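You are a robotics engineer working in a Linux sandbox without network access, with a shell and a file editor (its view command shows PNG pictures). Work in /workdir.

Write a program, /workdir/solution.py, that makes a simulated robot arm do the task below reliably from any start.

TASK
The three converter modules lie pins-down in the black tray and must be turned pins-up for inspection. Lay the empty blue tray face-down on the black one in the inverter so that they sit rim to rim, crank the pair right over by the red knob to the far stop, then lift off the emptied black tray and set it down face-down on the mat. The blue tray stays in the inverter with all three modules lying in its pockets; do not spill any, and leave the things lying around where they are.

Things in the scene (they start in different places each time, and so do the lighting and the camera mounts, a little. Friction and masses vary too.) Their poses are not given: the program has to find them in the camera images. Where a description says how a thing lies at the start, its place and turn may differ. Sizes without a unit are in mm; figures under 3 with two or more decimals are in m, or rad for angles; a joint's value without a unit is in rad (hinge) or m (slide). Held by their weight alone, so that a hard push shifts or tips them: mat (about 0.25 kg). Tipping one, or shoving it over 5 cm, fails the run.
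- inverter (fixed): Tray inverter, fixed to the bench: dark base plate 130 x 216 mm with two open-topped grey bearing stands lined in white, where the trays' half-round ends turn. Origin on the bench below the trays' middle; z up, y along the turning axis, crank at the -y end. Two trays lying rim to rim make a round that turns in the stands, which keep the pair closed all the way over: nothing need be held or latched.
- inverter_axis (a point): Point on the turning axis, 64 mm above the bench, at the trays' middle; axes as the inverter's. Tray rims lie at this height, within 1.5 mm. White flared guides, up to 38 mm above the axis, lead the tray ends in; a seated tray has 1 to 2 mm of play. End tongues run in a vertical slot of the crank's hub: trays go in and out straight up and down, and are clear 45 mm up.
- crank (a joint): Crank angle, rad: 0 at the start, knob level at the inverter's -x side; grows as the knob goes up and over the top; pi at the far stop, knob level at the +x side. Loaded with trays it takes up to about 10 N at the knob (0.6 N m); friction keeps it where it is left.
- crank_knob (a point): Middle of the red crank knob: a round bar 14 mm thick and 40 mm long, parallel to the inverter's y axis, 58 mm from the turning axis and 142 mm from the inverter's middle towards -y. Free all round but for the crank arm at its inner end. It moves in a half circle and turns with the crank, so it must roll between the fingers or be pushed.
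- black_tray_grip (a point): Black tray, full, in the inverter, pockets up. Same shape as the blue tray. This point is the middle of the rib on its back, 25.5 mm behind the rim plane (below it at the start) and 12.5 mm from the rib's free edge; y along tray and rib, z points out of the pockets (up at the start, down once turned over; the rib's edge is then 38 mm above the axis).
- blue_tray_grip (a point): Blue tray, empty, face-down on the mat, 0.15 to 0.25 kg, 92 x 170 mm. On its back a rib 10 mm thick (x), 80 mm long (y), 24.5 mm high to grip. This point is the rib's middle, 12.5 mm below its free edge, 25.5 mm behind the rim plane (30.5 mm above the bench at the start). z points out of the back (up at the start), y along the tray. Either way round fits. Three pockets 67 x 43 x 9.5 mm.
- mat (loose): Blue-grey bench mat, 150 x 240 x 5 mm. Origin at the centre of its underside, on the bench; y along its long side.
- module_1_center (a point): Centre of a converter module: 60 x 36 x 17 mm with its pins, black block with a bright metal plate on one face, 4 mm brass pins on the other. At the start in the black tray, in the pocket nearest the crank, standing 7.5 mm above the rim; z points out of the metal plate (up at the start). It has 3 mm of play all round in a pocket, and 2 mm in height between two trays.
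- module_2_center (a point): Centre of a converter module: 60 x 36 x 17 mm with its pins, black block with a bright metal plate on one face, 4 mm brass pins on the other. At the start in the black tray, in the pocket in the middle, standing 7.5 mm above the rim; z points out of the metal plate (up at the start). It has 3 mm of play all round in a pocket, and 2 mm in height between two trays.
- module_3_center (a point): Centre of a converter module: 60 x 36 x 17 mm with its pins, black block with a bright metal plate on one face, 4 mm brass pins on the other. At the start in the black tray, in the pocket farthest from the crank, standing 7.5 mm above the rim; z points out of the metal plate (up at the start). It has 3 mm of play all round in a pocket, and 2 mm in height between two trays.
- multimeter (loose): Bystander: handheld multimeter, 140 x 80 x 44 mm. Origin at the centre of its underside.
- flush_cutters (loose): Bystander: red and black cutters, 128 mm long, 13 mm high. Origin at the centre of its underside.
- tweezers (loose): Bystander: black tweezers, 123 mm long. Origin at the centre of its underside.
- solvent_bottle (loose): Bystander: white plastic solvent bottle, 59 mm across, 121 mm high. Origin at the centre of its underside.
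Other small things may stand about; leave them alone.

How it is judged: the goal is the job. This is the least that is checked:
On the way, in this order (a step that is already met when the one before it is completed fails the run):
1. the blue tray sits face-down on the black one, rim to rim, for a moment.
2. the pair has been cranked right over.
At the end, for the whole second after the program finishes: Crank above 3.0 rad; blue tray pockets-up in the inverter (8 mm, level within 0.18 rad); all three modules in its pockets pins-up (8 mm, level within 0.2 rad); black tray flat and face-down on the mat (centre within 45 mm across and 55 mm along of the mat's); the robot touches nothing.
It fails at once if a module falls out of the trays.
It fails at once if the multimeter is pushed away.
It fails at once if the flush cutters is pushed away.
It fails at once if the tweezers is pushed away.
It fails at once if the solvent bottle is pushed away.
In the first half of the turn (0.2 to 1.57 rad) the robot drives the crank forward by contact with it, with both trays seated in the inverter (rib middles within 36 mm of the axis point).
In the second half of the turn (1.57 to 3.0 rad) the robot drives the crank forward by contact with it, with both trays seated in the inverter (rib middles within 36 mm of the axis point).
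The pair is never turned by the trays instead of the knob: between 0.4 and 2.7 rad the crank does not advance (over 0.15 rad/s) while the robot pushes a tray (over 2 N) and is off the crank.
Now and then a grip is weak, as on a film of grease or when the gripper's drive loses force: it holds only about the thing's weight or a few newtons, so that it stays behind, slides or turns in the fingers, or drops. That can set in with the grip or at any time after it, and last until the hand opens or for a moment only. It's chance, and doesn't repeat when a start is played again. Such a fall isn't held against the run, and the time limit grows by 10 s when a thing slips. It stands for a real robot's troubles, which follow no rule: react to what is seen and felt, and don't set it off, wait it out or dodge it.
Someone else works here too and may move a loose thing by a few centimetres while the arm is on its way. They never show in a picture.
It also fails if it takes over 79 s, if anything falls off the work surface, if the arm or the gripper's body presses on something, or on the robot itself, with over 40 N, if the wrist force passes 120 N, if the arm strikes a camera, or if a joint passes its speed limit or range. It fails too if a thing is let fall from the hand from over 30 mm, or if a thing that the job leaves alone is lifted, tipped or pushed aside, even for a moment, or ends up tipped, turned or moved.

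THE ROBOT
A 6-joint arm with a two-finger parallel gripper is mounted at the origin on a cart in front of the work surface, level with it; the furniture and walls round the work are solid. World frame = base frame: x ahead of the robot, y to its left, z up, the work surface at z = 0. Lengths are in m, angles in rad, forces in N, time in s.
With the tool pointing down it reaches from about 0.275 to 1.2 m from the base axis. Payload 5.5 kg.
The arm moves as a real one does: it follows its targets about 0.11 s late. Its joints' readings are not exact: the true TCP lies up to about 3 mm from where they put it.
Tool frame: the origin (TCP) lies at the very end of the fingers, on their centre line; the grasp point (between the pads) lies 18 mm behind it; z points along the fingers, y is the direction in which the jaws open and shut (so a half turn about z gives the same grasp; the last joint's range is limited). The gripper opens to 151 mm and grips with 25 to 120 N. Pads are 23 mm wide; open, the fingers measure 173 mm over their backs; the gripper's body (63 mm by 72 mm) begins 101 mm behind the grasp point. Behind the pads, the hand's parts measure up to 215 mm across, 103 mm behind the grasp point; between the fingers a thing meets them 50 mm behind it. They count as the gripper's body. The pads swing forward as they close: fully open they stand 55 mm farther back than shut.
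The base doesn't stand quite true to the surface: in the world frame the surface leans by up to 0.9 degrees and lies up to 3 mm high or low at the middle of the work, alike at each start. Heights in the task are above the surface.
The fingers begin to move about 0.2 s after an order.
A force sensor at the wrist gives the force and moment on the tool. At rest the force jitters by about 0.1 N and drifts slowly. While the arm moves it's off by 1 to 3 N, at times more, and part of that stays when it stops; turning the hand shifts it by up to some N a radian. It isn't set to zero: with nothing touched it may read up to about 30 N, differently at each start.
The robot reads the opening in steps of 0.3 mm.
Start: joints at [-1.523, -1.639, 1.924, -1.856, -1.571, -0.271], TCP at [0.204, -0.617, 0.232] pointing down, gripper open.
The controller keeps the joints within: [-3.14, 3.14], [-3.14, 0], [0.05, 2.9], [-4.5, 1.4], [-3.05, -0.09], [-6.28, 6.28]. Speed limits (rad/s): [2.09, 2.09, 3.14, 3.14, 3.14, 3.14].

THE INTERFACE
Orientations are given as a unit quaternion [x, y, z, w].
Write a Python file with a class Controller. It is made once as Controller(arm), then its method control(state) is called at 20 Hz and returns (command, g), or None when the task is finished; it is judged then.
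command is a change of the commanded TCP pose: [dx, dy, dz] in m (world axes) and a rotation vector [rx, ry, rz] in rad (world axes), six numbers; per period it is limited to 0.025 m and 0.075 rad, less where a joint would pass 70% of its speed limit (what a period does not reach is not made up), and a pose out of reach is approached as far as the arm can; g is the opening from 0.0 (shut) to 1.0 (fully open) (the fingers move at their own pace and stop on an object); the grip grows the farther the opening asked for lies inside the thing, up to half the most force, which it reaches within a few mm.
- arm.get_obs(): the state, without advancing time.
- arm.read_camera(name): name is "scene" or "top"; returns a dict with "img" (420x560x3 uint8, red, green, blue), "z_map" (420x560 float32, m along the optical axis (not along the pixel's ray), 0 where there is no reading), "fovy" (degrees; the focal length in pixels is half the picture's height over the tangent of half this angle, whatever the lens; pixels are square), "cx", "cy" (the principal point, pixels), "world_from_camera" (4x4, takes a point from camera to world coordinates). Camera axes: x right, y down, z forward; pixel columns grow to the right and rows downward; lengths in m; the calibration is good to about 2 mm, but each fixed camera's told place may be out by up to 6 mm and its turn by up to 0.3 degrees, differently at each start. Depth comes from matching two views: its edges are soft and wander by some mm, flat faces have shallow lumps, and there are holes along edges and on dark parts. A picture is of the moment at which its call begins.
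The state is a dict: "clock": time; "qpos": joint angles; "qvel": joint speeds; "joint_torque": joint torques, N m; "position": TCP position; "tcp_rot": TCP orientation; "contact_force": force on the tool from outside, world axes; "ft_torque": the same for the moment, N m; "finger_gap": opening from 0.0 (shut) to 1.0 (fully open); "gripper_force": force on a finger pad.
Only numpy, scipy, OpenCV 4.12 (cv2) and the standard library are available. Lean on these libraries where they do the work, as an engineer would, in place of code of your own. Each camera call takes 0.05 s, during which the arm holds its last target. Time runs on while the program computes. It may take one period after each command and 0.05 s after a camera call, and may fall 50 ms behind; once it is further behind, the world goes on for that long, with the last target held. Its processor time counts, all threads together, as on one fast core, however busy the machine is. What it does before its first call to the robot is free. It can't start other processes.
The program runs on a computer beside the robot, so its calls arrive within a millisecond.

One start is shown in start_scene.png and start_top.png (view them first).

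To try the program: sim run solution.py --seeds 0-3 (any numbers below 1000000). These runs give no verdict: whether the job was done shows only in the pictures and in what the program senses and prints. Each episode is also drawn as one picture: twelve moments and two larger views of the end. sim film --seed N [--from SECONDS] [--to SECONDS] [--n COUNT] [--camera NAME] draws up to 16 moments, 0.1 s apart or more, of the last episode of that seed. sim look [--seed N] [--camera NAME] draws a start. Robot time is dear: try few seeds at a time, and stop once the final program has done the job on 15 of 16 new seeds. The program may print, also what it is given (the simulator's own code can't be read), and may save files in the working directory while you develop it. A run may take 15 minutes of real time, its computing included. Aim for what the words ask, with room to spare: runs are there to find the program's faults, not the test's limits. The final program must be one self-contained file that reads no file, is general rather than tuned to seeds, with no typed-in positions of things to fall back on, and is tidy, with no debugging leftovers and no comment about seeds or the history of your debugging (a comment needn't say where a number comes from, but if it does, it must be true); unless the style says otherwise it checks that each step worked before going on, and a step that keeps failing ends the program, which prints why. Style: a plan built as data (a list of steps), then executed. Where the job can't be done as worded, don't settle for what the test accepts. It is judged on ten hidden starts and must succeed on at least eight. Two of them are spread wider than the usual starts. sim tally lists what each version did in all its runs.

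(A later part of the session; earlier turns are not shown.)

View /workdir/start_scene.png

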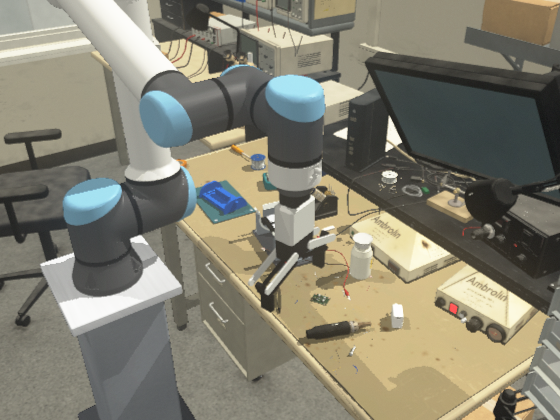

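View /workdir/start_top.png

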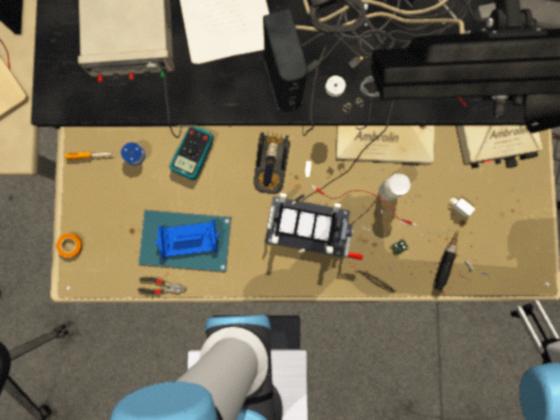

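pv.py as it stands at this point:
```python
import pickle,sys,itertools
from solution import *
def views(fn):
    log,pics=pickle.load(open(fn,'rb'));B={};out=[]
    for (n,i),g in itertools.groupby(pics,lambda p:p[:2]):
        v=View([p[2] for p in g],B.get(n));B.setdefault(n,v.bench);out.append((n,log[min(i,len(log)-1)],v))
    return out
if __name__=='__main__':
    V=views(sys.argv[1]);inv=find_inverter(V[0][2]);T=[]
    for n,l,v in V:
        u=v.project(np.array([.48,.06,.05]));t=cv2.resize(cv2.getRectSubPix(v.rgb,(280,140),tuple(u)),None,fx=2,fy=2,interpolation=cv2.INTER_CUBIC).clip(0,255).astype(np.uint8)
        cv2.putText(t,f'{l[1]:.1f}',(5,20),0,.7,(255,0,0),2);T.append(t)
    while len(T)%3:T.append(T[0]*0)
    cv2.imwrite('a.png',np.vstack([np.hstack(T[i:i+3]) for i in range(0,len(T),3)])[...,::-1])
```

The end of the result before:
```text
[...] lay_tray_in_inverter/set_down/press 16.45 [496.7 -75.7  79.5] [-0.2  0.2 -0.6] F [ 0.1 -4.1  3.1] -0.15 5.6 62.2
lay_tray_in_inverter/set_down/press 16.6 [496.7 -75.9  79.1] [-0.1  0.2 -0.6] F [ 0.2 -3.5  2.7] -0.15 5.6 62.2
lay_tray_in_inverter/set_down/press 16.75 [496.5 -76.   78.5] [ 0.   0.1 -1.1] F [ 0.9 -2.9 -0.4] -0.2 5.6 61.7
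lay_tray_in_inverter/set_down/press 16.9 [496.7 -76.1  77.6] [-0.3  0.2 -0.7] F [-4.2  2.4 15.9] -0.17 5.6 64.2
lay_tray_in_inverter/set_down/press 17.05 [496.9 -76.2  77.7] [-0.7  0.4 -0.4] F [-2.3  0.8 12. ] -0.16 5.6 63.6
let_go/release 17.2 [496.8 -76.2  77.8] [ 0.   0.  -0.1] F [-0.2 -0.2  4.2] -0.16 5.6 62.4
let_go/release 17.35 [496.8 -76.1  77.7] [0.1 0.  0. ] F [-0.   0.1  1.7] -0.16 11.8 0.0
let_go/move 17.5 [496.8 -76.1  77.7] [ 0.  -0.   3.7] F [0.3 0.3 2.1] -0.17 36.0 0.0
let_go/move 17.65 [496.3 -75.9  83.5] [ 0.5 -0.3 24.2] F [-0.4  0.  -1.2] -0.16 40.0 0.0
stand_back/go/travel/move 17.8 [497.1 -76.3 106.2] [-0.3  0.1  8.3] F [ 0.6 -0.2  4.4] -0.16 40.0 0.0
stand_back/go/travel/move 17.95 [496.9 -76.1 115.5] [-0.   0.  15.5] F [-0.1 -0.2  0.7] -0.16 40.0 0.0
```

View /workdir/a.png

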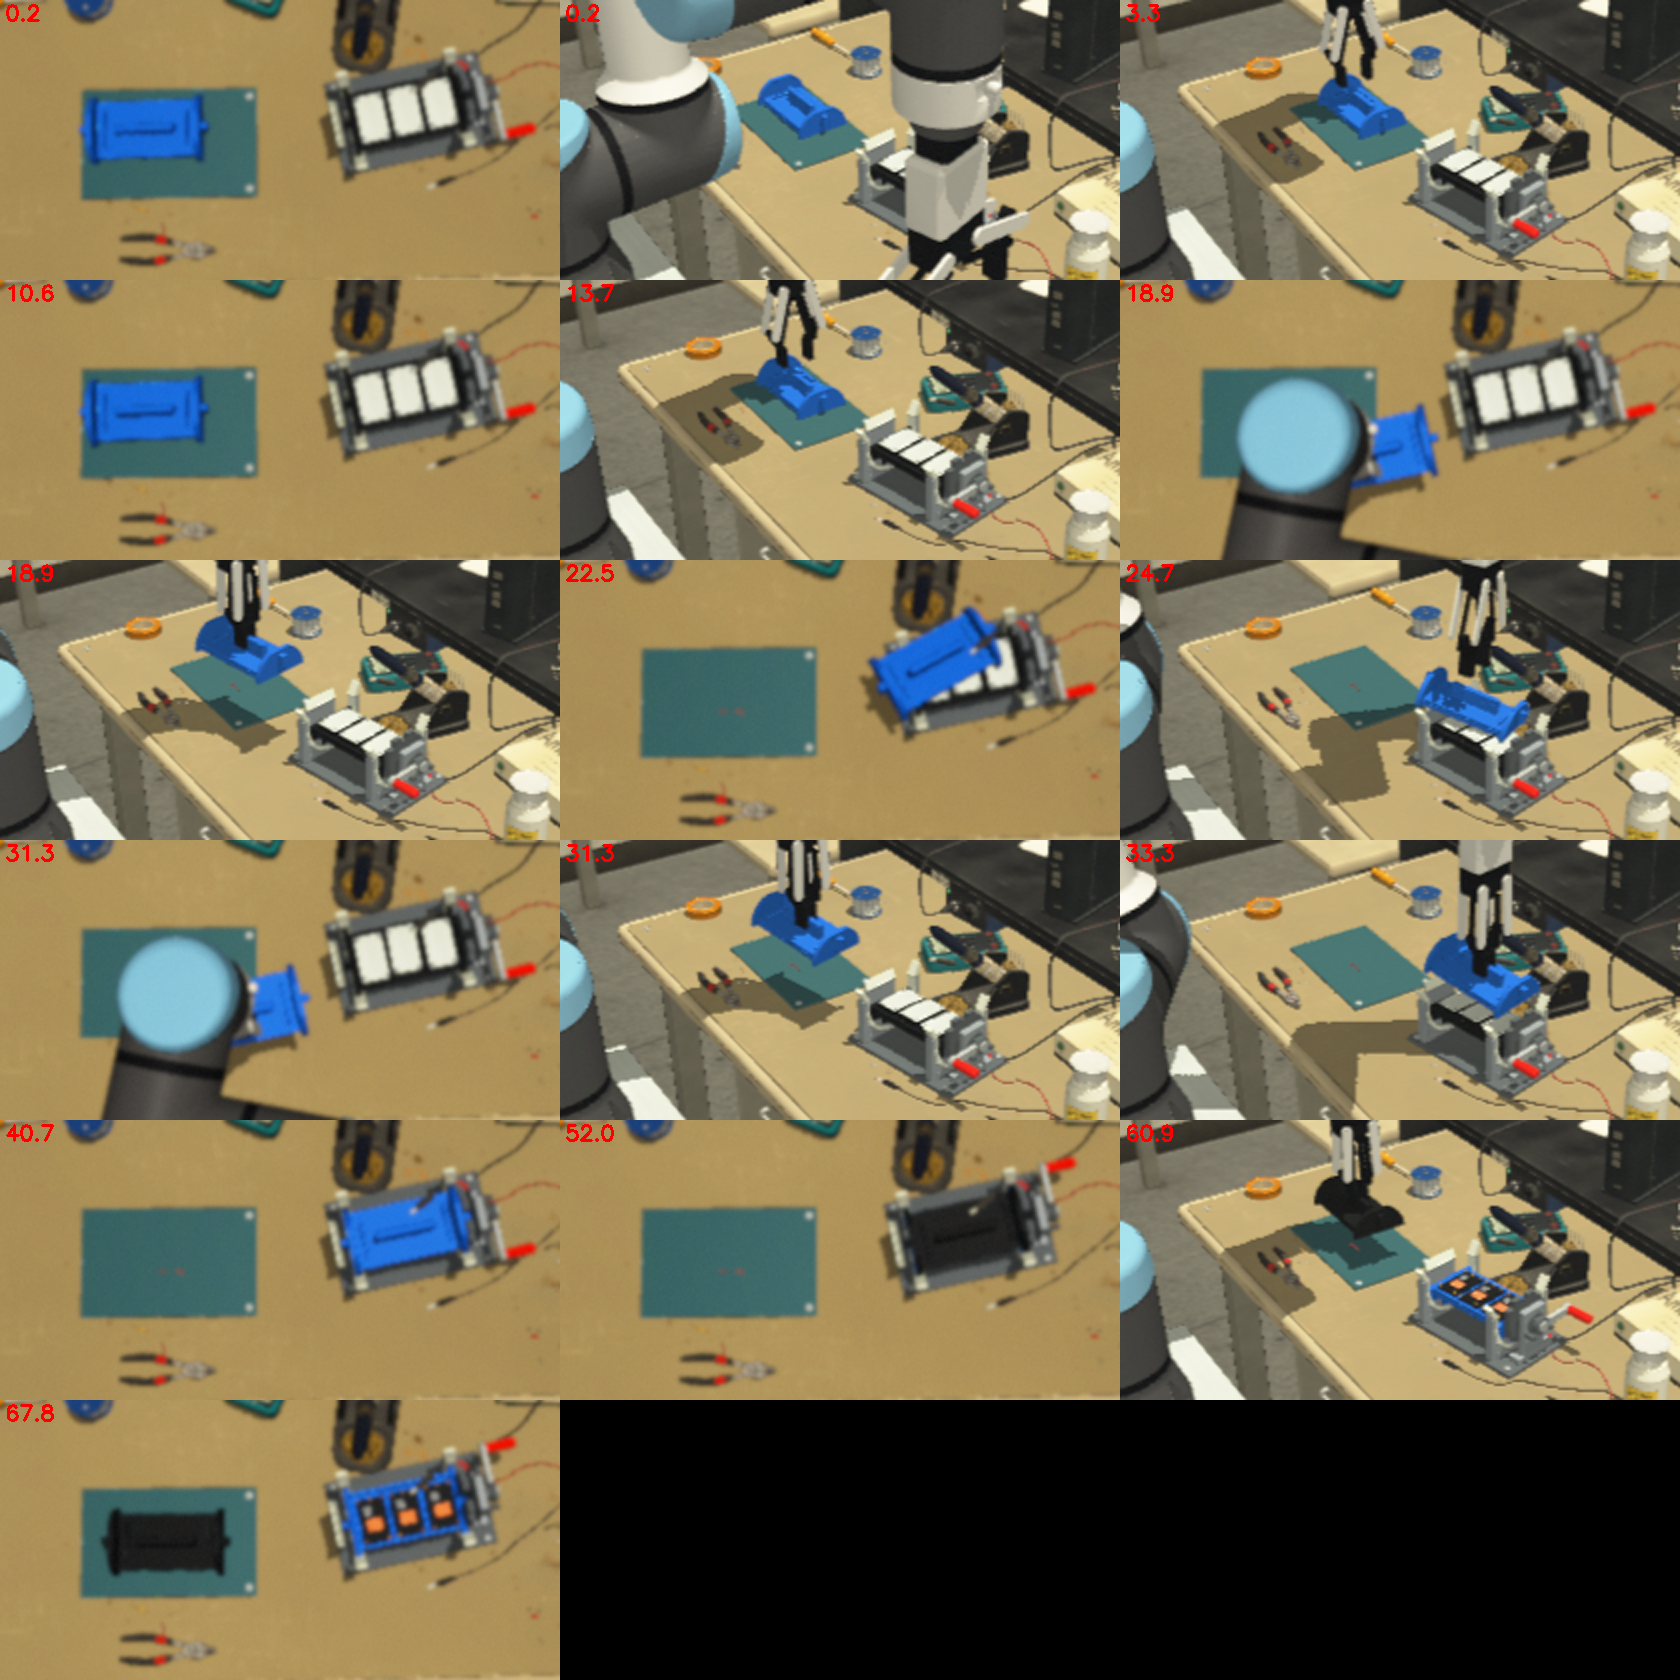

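```bash
cd /workdir; cat > t8.py <<'E'
from pv import *
np.set_printoptions(precision=3,suppress=True,linewidth=200)
V=views('d/r_513_106.pkl')
for n,l,v in V[:2]:
    P=v.cloud[v.valid&(abs(v.height-v.cloud[...,2])<.01)];P=P[(P[:,0]>.5)&(P[:,0]<.9)&(P[:,1]>-.5)&(P[:,1]<.4)]
    print(n)
    for z in np.arange(.15,.7,.05):
        r=[]
        for y in np.arange(-.5,.4,.05):
            q=P[(P[:,2]>z)&(P[:,2]<z+.05)&(P[:,1]>y)&(P[:,1]<y+.05)];r.append('%.2f'%np.percentile(q[:,0],3) if len(q)>8 else ' -  ')
        print('%.2f'%z,*r)
n,l,v=V[5];m=blobs(v.between(l[2][2]+.4,1)&v.within(l[2],.08),100)[0];print(l[2],v.cloud[m].max(0),v.cloud[m].min(0),np.median(v.cloud[m],0))
E
python3 t8.py
cat > pt.txt <<'E'

class Controller:
    def __init__(s,arm):
        j=Job(arm);v=j.view;f=lambda p:p and ((p.p*1e3).round().tolist(),round(float(p.yaw),2))
        i=find_inverter(v);print('inv',f(i),'mat',f(find_mat(v)),'blue',f(find_blue_tray(v)),'far',i and i.place([.058,-.146,0]).round(3))
        cv2.imwrite('d/p_%d.png'%(v.rgb.sum()%1e6),v.rgb[100:320,60:480,::-1])
    def control(s,st): return None
E
cat solution.py pt.txt > pt.py; sim run pt.py --seeds 10-29 | grep "inv "; python3 -c "
import cv2,glob,numpy as np
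I=[cv2.imread(f) for f in sorted(glob.glob('d/p_*'))][:20]
cv2.imwrite('a.png',np.vstack([np.hstack(I[i:i+4]) for i in range(0,len(I)//4*4,4)]))"
```

View /workdir/a.png

```text
top
0.15 0.78 0.78 0.74 0.74 0.75 0.75 0.75 0.55 0.59 0.58 0.77 0.76 0.75 0.75 0.76 0.75 0.84 0.82
0.20  -    -    -   0.77 0.82  -    -   0.76 0.76 0.86  -    -    -   0.86 0.85 0.85 0.85 0.85
0.25 0.75  -   0.74 0.81 0.77  -    -   0.76 0.76 0.86  -    -    -    -    -    -    -    -  
0.30 0.75  -    -   0.73 0.75  -    -   0.76 0.76 0.87  -    -    -    -    -    -    -    -  
0.35 0.72 0.72 0.84 0.72 0.73  -    -   0.76 0.76 0.87  -    -    -    -    -    -    -    -  
0.40 0.72 0.71 0.71 0.72 0.72  -    -    -    -    -    -    -    -    -    -    -    -    -  
0.45 0.80 0.72 0.79 0.75 0.69  -    -    -    -    -    -    -    -    -    -    -    -    -  
0.50 0.77 0.68 0.73 0.73 0.67 0.67  -    -    -    -    -    -    -    -    -    -    -    -  
0.55 0.66 0.66 0.66 0.67 0.67 0.67  -    -    -    -    -    -    -    -    -    -    -    -  
0.60 0.69  -    -    -    -    -    -    -    -    -    -    -    -    -    -    -    -    -  
0.65  -    -    -    -    -    -    -    -    -    -    -    -    -    -    -    -    -    -  
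scene
0.15 0.76 0.80 0.74 0.75 0.74 0.78 0.79 0.76 0.74 0.73 0.77 0.82  -    -    -    -    -    -  
0.20 0.85 0.86  -    -    -    -    -   0.76  -    -    -    -    -    -    -    -    -    -  
0.25 0.82 0.82 0.81 0.81 0.54  -    -   0.76 0.77  -    -    -    -    -    -    -    -    -  
0.30 0.80 0.80 0.79 0.79 0.78  -    -   0.77 0.77  -    -    -    -    -    -    -    -    -  
0.35 0.77 0.77 0.76 0.76 0.75  -    -   0.77 0.78  -    -    -    -    -    -    -    -    -  
0.40 0.74 0.74 0.74 0.73 0.73  -    -    -    -    -    -    -    -    -    -    -    -    -  
0.45 0.72 0.71 0.71 0.71 0.70  -    -    -    -    -    -    -    -    -    -    -    -    -  
0.50 0.69 0.69 0.68 0.67 0.67  -    -    -    -    -    -    -    -    -    -    -    -    -  
0.55 0.66 0.66 0.67 0.66 0.66  -    -    -    -    -    -    -    -    -    -    -    -    -  
0.60  -    -    -    -    -    -    -    -    -    -    -    -    -    -    -    -    -    -  
0.65  -    -    -    -    -    -    -    -    -    -    -    -    -    -    -    -    -    -  
[0.439 0.086 0.153] [0.491 0.147 0.61 ] [0.359 0.047 0.453] [0.419 0.09  0.601]
    inv ([466.0, -202.0, 0.0], 0.21) mat ([487.0, 224.0, 0.0], -0.04) blue ([479.0, 224.0, 4.0], 0.05) far [ 0.553 -0.333  0.   ]
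    inv ([395.0, -184.0, 0.0], -0.21) mat ([467.0, 268.0, 0.0], 0.01) blue ([468.0, 261.0, 5.0], -0.12) far [ 0.422 -0.339  0.   ]
    inv ([515.0, -37.0, 0.0], -0.15) mat ([509.0, 280.0, 0.0], 0.1) blue ([509.0, 281.0, 5.0], 0.03) far [ 0.552 -0.19   0.   ]
    inv ([519.0, -57.0, 0.0], -0.06) mat ([492.0, 204.0, 0.0], 0.04) blue ([488.0, 220.0, 5.0], -0.02) far [ 0.568 -0.206  0.   ]
    inv ([435.0, -171.0, 0.0], 0.16) mat ([537.0, 174.0, 0.0], 0.01) blue ([537.0, 198.0, 5.0], -0.24) far [ 0.516 -0.306  0.   ]
    inv ([481.0, -90.0, 0.0], 0.03) mat ([420.0, 295.0, 0.0], -0.03) blue ([409.0, 292.0, 5.0], -0.17) far [ 0.544 -0.234  0.   ]
    inv ([415.0, -154.0, 0.0], -0.07) mat ([472.0, 263.0, 0.0], 0.01) blue ([470.0, 239.0, 6.0], 0.18) far [ 0.463 -0.304  0.   ]
    inv ([411.0, -161.0, 0.0], -0.05) mat ([503.0, 137.0, 0.0], 0.01) blue ([501.0, 162.0, 5.0], -0.04) far [ 0.462 -0.31   0.   ]
    inv ([439.0, -142.0, 0.0], -0.18) mat ([491.0, 214.0, 0.0], 0.06) blue ([470.0, 237.0, 5.0], 0.01) far [ 0.471 -0.296  0.   ]
    inv ([486.0, -66.0, 0.0], -0.19) mat ([525.0, 245.0, 0.0], 0.07) blue ([506.0, 253.0, 5.0], 0.07) far [ 0.516 -0.221  0.   ]
    inv ([474.0, -98.0, 0.0], -0.01) mat ([543.0, 284.0, 0.0], 0.02) blue ([547.0, 290.0, 5.0], 0.19) far [ 0.531 -0.245  0.   ]
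    inv ([488.0, -116.0, 0.0], -0.18) mat ([466.0, 199.0, 0.0], -0.02) blue ([445.0, 187.0, 5.0], 0.12) far [ 0.519 -0.27   0.   ]
    inv ([437.0, -83.0, 0.0], 0.07) mat ([543.0, 286.0, 0.0], -0.11) blue ([544.0, 298.0, 4.0], -0.34) far [ 0.505 -0.225  0.   ]
    inv ([464.0, -140.0, 0.0], -0.17) mat ([495.0, 172.0, 0.0], 0.01) blue ([509.0, 199.0, 5.0], 0.17) far [ 0.496 -0.294  0.   ]
    inv ([497.0, -182.0, 0.0], 0.0) mat ([535.0, 256.0, 0.0], 0.06) blue ([531.0, 230.0, 4.0], 0.17) far [ 0.556 -0.327  0.   ]
    inv ([501.0, -15.0, 0.0], -0.11) mat ([476.0, 249.0, 0.0], -0.09) blue ([482.0, 245.0, 6.0], -0.07) far [ 0.542 -0.166  0.   ]
    inv ([559.0, -204.0, 0.0], 0.1) mat ([472.0, 262.0, 0.0], 0.05) blue ([488.0, 290.0, 5.0], 0.16) far [ 0.631 -0.344  0.   ]
    inv ([424.0, -182.0, 0.0], 0.07) mat ([506.0, 301.0, 0.0], 0.06) blue ([518.0, 321.0, 5.0], 0.06) far [ 0.492 -0.323  0.   ]
    inv ([423.0, -137.0, 0.0], -0.2) mat ([426.0, 259.0, 0.0], -0.06) blue ([413.0, 252.0, 5.0], -0.02) far [ 0.451 -0.291  0.   ]
    inv ([414.0, -164.0, 0.0], -0.09) mat ([531.0, 218.0, 0.0], 0.0) blue ([530.0, 246.0, 5.0], 0.02) far [ 0.458 -0.315  0.   ]
```

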